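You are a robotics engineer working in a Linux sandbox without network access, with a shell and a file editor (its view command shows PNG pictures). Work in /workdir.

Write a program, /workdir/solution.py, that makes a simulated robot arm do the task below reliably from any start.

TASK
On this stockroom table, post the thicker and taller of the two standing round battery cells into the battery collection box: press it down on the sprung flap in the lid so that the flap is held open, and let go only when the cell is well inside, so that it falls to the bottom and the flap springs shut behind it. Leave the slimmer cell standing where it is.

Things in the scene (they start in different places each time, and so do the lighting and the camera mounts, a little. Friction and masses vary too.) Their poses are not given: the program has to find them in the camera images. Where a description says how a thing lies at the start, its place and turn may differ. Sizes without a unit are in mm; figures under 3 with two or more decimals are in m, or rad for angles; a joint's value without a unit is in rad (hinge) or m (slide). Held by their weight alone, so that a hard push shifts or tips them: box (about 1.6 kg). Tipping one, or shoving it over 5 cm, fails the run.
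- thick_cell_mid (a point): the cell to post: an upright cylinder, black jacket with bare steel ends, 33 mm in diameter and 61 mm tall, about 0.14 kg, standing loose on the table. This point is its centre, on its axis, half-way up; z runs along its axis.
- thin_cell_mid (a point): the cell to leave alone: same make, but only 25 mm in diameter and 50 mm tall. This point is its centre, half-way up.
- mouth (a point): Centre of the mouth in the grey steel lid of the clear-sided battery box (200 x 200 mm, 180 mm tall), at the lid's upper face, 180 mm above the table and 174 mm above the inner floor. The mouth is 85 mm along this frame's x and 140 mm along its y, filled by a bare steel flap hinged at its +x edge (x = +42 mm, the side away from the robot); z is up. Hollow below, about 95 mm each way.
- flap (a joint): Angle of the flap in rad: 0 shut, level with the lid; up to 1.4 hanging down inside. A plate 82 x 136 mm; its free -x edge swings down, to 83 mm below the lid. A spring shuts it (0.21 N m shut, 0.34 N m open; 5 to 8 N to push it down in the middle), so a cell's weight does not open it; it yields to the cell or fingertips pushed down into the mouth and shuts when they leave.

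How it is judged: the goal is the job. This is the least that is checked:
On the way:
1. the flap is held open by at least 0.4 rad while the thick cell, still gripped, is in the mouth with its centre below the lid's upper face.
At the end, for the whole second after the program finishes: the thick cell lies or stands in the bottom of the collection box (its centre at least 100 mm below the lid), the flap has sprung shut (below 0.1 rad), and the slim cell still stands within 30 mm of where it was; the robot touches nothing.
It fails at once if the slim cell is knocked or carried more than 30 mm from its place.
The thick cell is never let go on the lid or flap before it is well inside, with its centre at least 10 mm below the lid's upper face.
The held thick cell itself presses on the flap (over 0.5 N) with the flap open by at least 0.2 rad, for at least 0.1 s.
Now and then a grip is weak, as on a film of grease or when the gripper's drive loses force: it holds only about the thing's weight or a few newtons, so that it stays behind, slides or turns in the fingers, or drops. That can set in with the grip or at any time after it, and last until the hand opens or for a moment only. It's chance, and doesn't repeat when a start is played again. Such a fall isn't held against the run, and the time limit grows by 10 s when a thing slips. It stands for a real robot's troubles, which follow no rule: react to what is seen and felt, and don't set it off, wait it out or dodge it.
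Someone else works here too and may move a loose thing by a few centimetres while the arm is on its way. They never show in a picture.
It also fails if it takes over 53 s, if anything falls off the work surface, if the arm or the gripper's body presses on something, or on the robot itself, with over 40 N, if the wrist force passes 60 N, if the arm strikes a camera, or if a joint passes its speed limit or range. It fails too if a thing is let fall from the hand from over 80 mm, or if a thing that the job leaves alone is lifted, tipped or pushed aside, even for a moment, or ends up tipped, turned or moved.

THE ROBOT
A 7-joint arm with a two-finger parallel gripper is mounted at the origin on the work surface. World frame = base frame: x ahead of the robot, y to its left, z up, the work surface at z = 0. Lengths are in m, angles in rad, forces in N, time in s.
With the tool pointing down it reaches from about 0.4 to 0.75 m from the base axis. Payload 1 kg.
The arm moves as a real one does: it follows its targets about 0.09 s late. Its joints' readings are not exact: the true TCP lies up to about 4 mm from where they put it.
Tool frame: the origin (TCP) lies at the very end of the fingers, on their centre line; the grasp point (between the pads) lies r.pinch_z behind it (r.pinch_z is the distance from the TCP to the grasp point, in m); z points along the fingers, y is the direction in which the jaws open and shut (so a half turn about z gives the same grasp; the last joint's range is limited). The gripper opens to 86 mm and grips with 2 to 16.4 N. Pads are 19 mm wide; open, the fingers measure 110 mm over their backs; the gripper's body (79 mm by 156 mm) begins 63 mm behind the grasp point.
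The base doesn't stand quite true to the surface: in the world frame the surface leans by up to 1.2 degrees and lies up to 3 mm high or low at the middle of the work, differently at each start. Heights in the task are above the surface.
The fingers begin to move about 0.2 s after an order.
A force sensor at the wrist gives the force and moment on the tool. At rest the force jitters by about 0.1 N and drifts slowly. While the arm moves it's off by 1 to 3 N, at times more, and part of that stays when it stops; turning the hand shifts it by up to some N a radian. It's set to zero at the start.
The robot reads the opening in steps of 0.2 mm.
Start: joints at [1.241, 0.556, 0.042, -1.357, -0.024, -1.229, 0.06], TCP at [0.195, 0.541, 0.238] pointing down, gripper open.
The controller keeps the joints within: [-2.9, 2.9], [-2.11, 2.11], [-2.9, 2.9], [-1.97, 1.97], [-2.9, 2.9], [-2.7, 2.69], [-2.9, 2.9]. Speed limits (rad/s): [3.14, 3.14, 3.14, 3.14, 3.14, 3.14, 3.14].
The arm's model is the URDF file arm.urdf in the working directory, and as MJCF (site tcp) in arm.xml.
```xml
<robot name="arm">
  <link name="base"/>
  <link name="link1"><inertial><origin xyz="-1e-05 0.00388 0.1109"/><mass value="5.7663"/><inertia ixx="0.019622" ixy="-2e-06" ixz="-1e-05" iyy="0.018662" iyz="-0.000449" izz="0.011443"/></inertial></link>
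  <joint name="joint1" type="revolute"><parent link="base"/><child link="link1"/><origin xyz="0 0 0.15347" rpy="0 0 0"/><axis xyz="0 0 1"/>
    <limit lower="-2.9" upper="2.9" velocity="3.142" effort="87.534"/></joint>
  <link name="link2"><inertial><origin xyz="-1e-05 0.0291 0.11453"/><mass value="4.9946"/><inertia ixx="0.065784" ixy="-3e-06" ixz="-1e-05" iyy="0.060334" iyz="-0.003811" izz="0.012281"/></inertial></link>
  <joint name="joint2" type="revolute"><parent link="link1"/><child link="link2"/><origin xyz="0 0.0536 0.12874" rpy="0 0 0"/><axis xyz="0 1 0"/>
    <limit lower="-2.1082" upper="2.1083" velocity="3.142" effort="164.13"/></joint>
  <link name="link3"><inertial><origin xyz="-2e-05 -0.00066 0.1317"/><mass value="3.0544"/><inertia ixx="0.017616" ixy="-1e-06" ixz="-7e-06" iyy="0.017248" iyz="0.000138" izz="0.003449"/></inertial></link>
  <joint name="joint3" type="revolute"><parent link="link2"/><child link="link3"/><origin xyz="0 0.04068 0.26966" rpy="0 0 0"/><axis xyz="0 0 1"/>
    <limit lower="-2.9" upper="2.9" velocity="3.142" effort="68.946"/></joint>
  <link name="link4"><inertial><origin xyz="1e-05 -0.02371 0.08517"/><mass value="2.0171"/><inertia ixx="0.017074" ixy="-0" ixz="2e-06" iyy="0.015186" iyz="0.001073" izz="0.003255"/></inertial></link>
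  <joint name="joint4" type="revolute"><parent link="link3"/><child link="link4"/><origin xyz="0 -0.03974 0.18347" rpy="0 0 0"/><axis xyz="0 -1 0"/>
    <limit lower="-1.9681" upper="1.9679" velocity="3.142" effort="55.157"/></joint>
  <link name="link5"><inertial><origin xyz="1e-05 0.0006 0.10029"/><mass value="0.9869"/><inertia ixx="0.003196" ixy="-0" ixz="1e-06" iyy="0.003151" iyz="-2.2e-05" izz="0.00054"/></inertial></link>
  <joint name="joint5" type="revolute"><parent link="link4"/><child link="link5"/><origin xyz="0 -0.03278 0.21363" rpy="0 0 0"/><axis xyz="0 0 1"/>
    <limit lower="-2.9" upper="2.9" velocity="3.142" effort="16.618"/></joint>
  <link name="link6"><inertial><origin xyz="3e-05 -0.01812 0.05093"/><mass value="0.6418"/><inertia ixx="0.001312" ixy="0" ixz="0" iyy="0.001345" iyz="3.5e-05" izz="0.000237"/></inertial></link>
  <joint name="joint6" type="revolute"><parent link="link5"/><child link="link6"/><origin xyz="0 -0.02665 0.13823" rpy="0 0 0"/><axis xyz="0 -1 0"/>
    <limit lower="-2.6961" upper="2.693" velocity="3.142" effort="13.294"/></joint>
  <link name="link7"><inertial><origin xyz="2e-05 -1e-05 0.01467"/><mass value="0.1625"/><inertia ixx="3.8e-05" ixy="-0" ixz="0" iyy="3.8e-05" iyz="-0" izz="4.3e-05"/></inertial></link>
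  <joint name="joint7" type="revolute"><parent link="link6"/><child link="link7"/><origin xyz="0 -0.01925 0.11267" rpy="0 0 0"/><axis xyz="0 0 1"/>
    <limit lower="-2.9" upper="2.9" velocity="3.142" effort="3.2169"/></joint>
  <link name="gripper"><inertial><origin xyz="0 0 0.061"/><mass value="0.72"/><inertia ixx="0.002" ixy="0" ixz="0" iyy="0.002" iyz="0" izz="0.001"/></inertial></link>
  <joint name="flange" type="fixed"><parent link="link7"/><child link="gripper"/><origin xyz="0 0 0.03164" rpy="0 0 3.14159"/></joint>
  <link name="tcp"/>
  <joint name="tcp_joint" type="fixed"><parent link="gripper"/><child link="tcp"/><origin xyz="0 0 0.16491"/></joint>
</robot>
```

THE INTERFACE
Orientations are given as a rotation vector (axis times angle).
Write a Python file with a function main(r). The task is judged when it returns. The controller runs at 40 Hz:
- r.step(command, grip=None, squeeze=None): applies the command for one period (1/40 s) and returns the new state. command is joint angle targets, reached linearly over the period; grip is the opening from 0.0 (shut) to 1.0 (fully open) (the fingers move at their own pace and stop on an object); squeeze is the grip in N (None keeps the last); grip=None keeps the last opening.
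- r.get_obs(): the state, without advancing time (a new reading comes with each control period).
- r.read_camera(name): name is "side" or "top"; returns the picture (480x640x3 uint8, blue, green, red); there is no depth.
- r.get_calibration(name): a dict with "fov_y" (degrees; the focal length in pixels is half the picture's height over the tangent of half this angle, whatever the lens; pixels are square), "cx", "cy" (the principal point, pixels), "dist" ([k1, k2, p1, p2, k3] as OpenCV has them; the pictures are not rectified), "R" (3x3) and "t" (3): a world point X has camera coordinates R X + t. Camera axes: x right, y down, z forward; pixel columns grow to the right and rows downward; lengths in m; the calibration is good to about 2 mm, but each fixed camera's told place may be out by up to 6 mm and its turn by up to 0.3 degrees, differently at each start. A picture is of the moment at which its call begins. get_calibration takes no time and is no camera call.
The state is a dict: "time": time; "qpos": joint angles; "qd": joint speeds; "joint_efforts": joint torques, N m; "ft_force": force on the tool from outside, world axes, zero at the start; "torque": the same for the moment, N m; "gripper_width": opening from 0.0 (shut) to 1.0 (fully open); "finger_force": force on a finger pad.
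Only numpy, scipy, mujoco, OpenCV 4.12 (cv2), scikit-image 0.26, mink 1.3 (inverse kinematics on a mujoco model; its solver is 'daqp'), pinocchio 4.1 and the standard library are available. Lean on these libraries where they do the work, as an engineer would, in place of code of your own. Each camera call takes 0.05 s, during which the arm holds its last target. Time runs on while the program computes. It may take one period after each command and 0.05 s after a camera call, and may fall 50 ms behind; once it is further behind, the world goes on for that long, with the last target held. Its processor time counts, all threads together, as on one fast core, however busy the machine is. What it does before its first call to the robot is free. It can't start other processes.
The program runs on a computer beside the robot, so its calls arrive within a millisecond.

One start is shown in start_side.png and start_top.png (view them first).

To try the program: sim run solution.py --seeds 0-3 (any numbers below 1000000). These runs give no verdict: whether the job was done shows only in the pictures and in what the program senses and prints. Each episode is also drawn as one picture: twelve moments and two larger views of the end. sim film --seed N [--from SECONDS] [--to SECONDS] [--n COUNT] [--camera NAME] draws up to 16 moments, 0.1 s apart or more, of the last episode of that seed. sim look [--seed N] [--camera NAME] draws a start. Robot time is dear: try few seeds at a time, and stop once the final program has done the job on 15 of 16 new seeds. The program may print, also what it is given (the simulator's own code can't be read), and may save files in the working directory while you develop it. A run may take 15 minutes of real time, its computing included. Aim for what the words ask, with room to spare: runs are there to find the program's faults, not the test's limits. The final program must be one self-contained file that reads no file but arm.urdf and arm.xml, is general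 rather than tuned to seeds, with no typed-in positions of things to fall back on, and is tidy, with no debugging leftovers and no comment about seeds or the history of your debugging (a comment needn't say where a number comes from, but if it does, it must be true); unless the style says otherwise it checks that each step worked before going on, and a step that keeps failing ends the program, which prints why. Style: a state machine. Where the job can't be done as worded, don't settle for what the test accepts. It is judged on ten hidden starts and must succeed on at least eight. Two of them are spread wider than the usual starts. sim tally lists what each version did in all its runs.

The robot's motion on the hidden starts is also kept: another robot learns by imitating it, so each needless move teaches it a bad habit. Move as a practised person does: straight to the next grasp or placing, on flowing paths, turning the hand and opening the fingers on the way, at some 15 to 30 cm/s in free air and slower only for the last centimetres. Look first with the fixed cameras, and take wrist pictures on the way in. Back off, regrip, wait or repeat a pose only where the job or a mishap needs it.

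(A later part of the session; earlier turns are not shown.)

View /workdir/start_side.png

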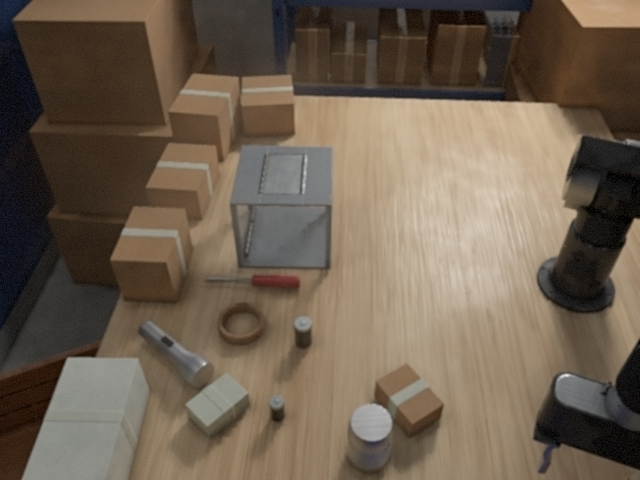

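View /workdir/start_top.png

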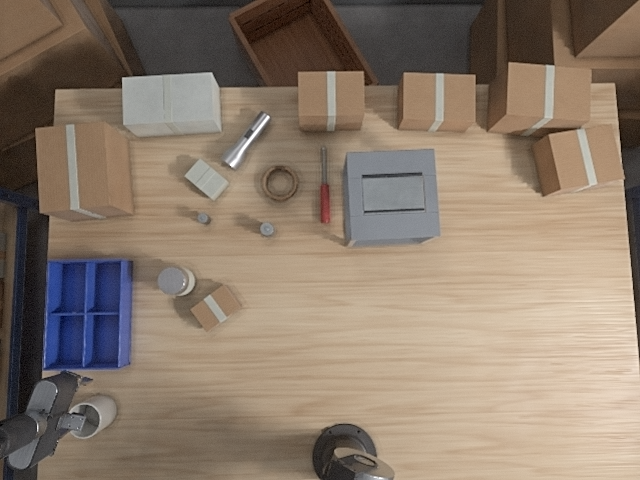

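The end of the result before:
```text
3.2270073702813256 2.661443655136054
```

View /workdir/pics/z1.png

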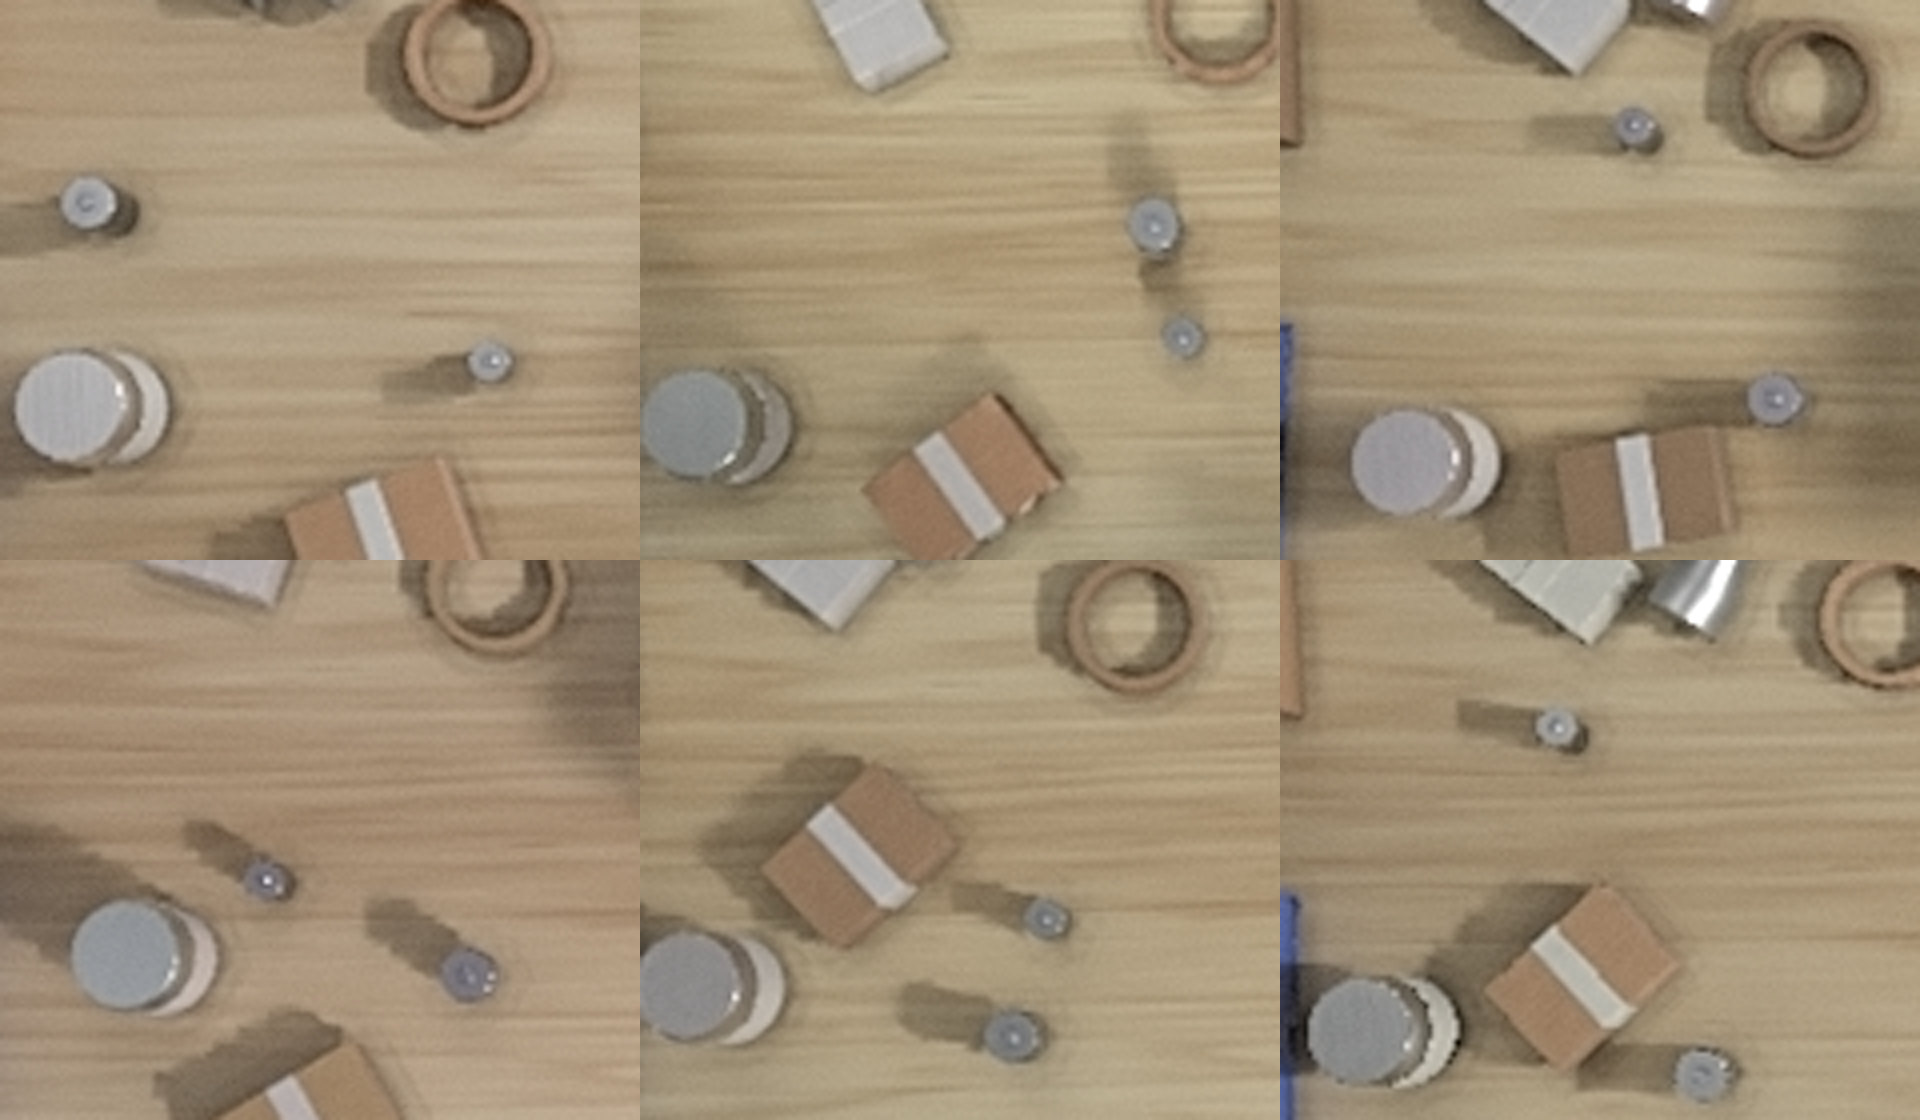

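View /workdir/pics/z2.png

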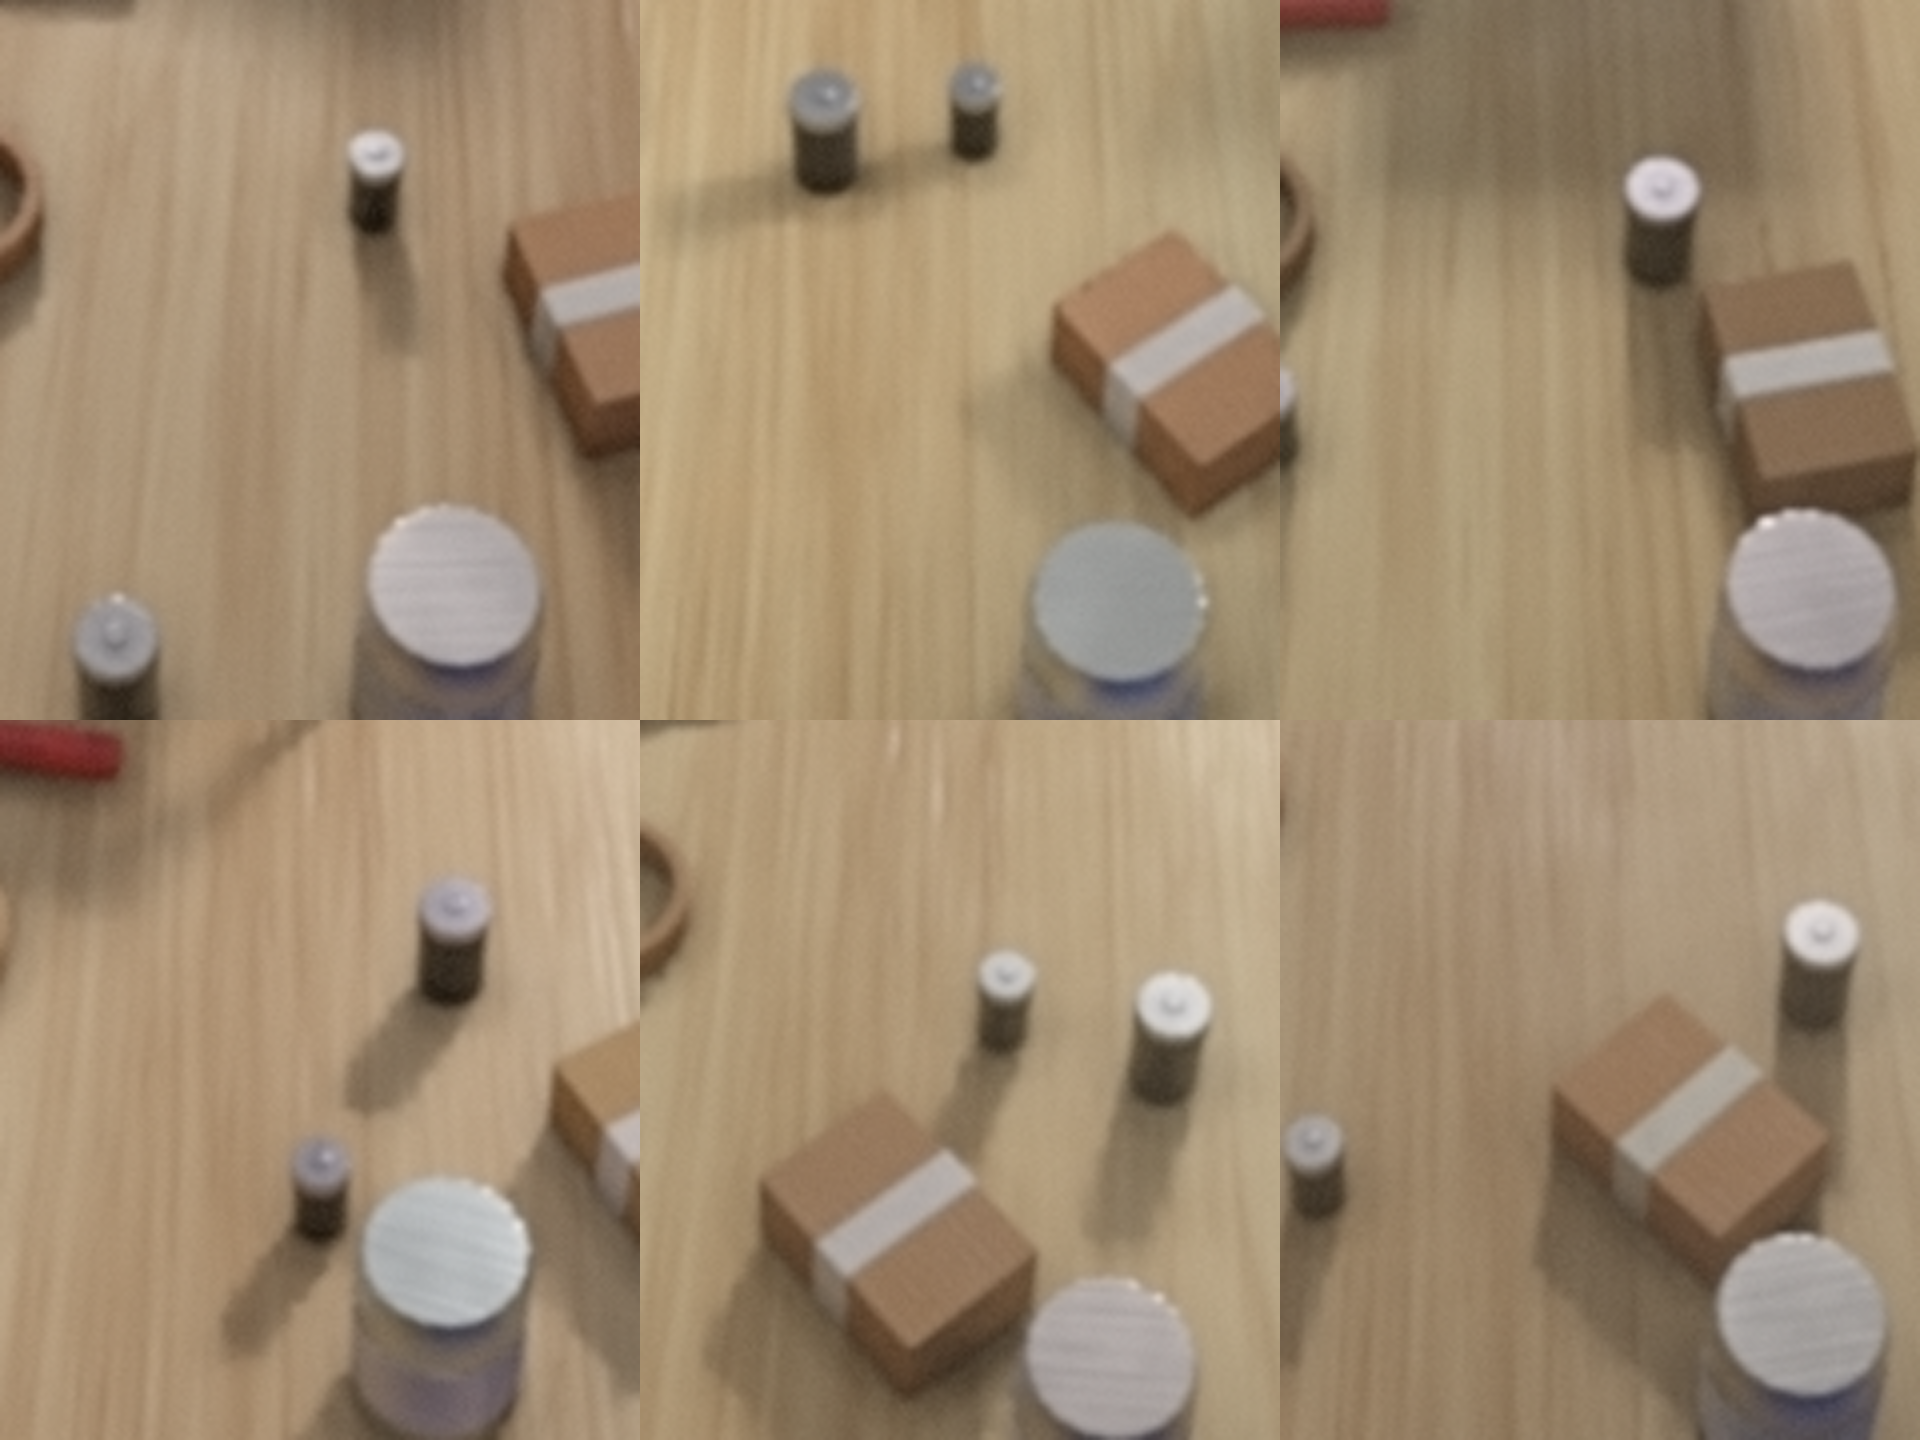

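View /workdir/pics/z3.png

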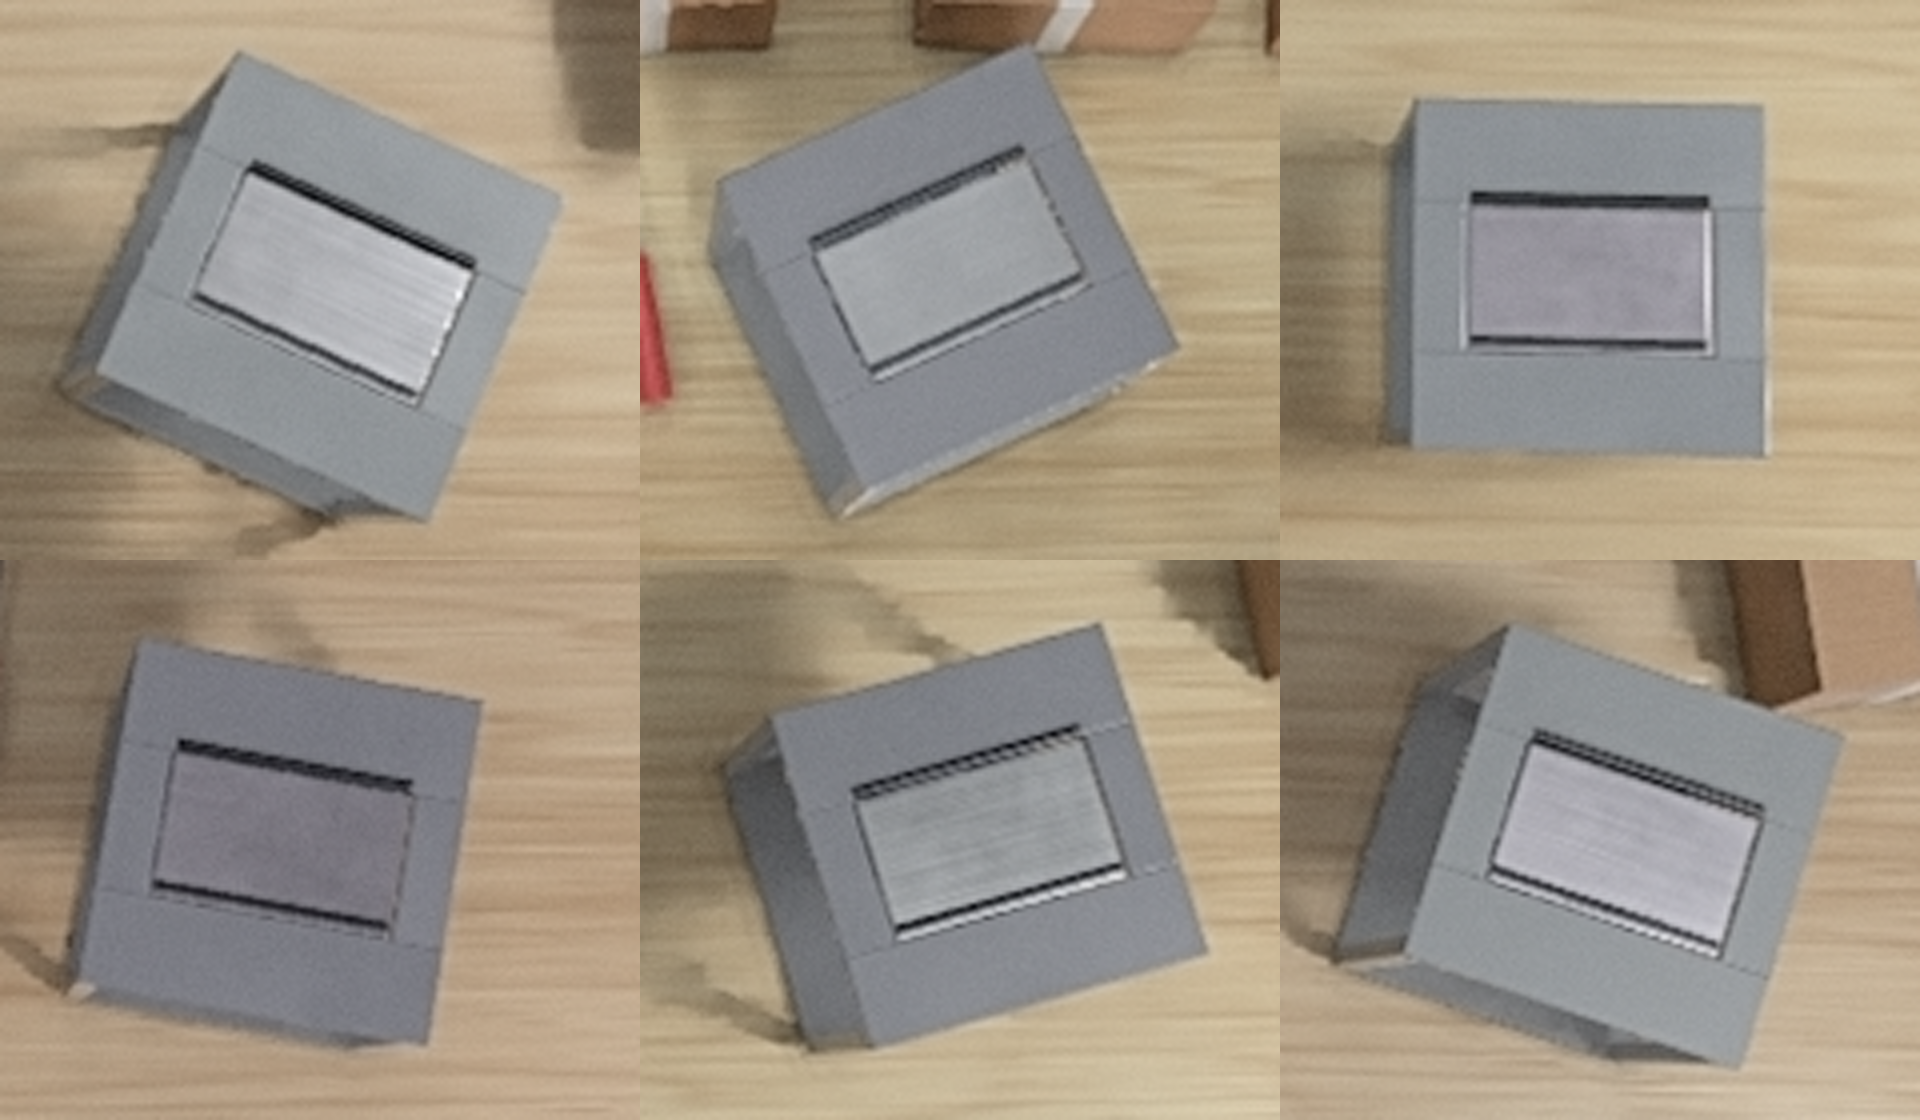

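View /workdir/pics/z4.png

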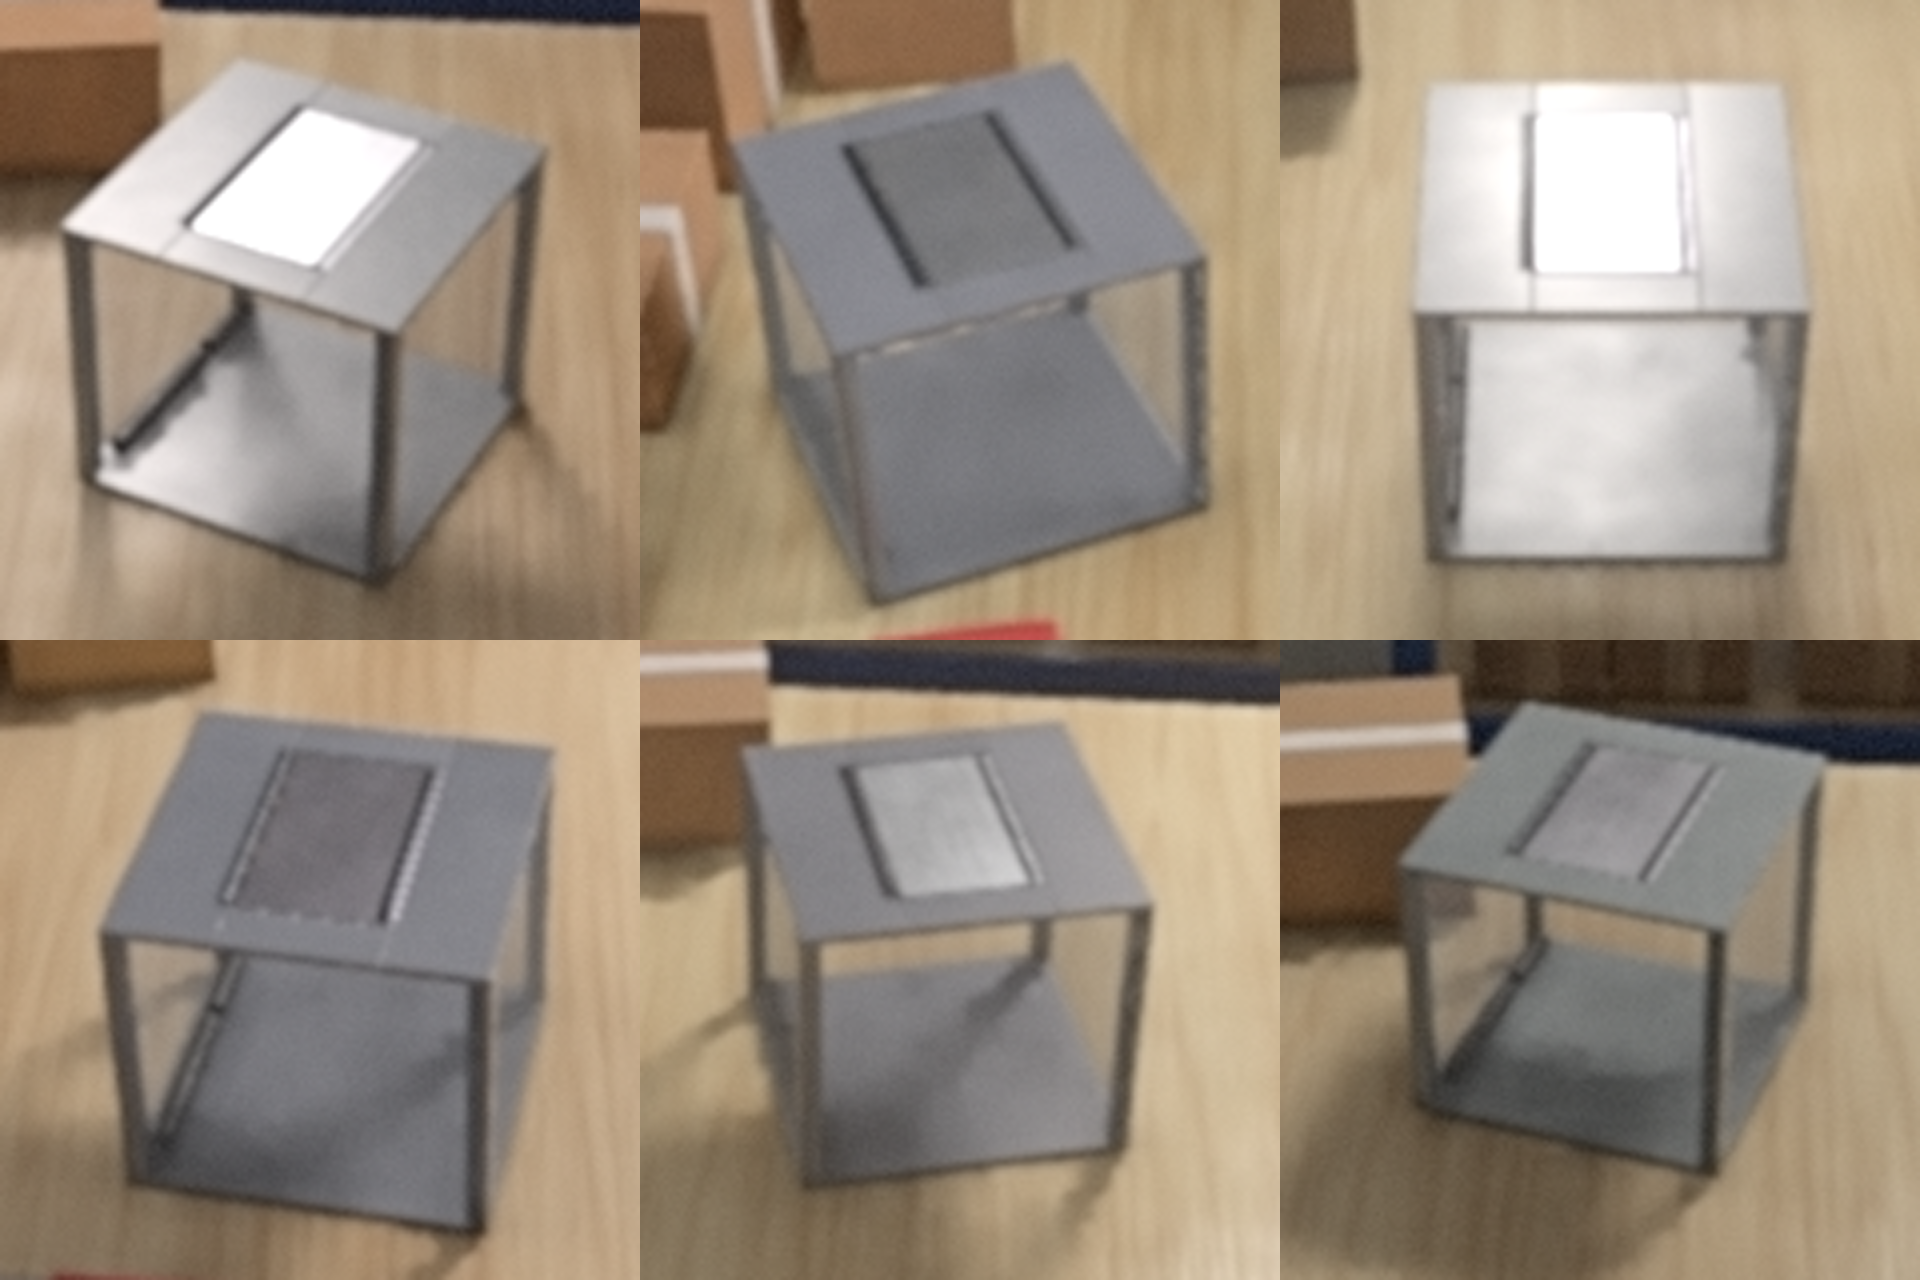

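```bash
cd /workdir; mkdir -p dev; cat > dev/v0.py <<'E'
import numpy as np, cv2, pickle
class Cam:
    def __init__(s,c):
        f=240/np.tan(np.radians(c['fov_y'])/2)
        s.K=np.array([[f,0,c['cx']],[0,f,c['cy']],[0,0,1.]]); s.d=np.array(c['dist'],float); s.R=np.array(c['R']); s.t=np.array(c['t']); s.C=-s.R.T@s.t
    def proj(s,X):
        X=np.asarray(X,float); P=X@s.R.T+s.t; u=P[...,:2]/P[...,2:]; r2=(u**2).sum(-1,keepdims=True)
        return u*(1+s.d[0]*r2)*s.K[0,0]+s.K[:2,2]
    def back(s,uv,z):
        n=cv2.undistortPoints(np.array(uv,float).reshape(-1,1,2),s.K,s.d).reshape(-1,2)
        d=np.c_[n,np.ones(len(n))]@s.R
        return (s.C+d*((z-s.C[2])/d[:,2:])).squeeze()
def load(i):
    d=pickle.load(open(f'/workdir/data/s{i}.pkl','rb')); return {n:(d[n][0],Cam(d[n][1])) for n in('top','side')}
def cool(im):
    f=im.astype(np.float32)+8; return np.log(f[...,0]/f[...,2])
def warp(im,cam,c,yaw,half,res):
    g=np.arange(-half,half+1e-9,res); U,V=np.meshgrid(g,g)
    x,y=-V,-U
    X=np.stack([c[0]+x*np.cos(yaw)-y*np.sin(yaw),c[1]+x*np.sin(yaw)+y*np.cos(yaw),0*x+c[2]],-1)
    return cv2.remap(im,cam.proj(X).astype(np.float32),None,cv2.INTER_CUBIC)
E
python3 - <<'E'
import sys; sys.path.insert(0,'dev')
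from v0 import *
ims=[];b=[]
for i in (0,1,4,5,11,13):
    d=load(i); im=d['top'][0]; f=im.astype(np.float32)+8
    c=cool(im); g=np.log(f[...,1]/f[...,2])
    ims.append(np.hstack([np.clip((c+0.9)*230,0,255),np.clip((g+.45)*500,0,255)]).astype(np.uint8)[60:380])
cv2.imwrite('pics/c.png',np.vstack(ims[:4]))
rows=[]
for n in ('top','side'):
  for s in (range(0,4),range(4,8)):
    r=[]
    for i in s:
        im,cam=load(i)[n]; w=warp(im,cam,(0,0,0.01),0,0.12,0.0005); w=(255*(w/255.)**0.6).astype(np.uint8)
        cv2.circle(w,(240,240),160,(0,255,0),1); r.append(w)
    rows.append(np.hstack(r))
cv2.imwrite('pics/b.png',np.vstack(rows))
E
```

View /workdir/pics/c.png

View /workdir/pics/b.png

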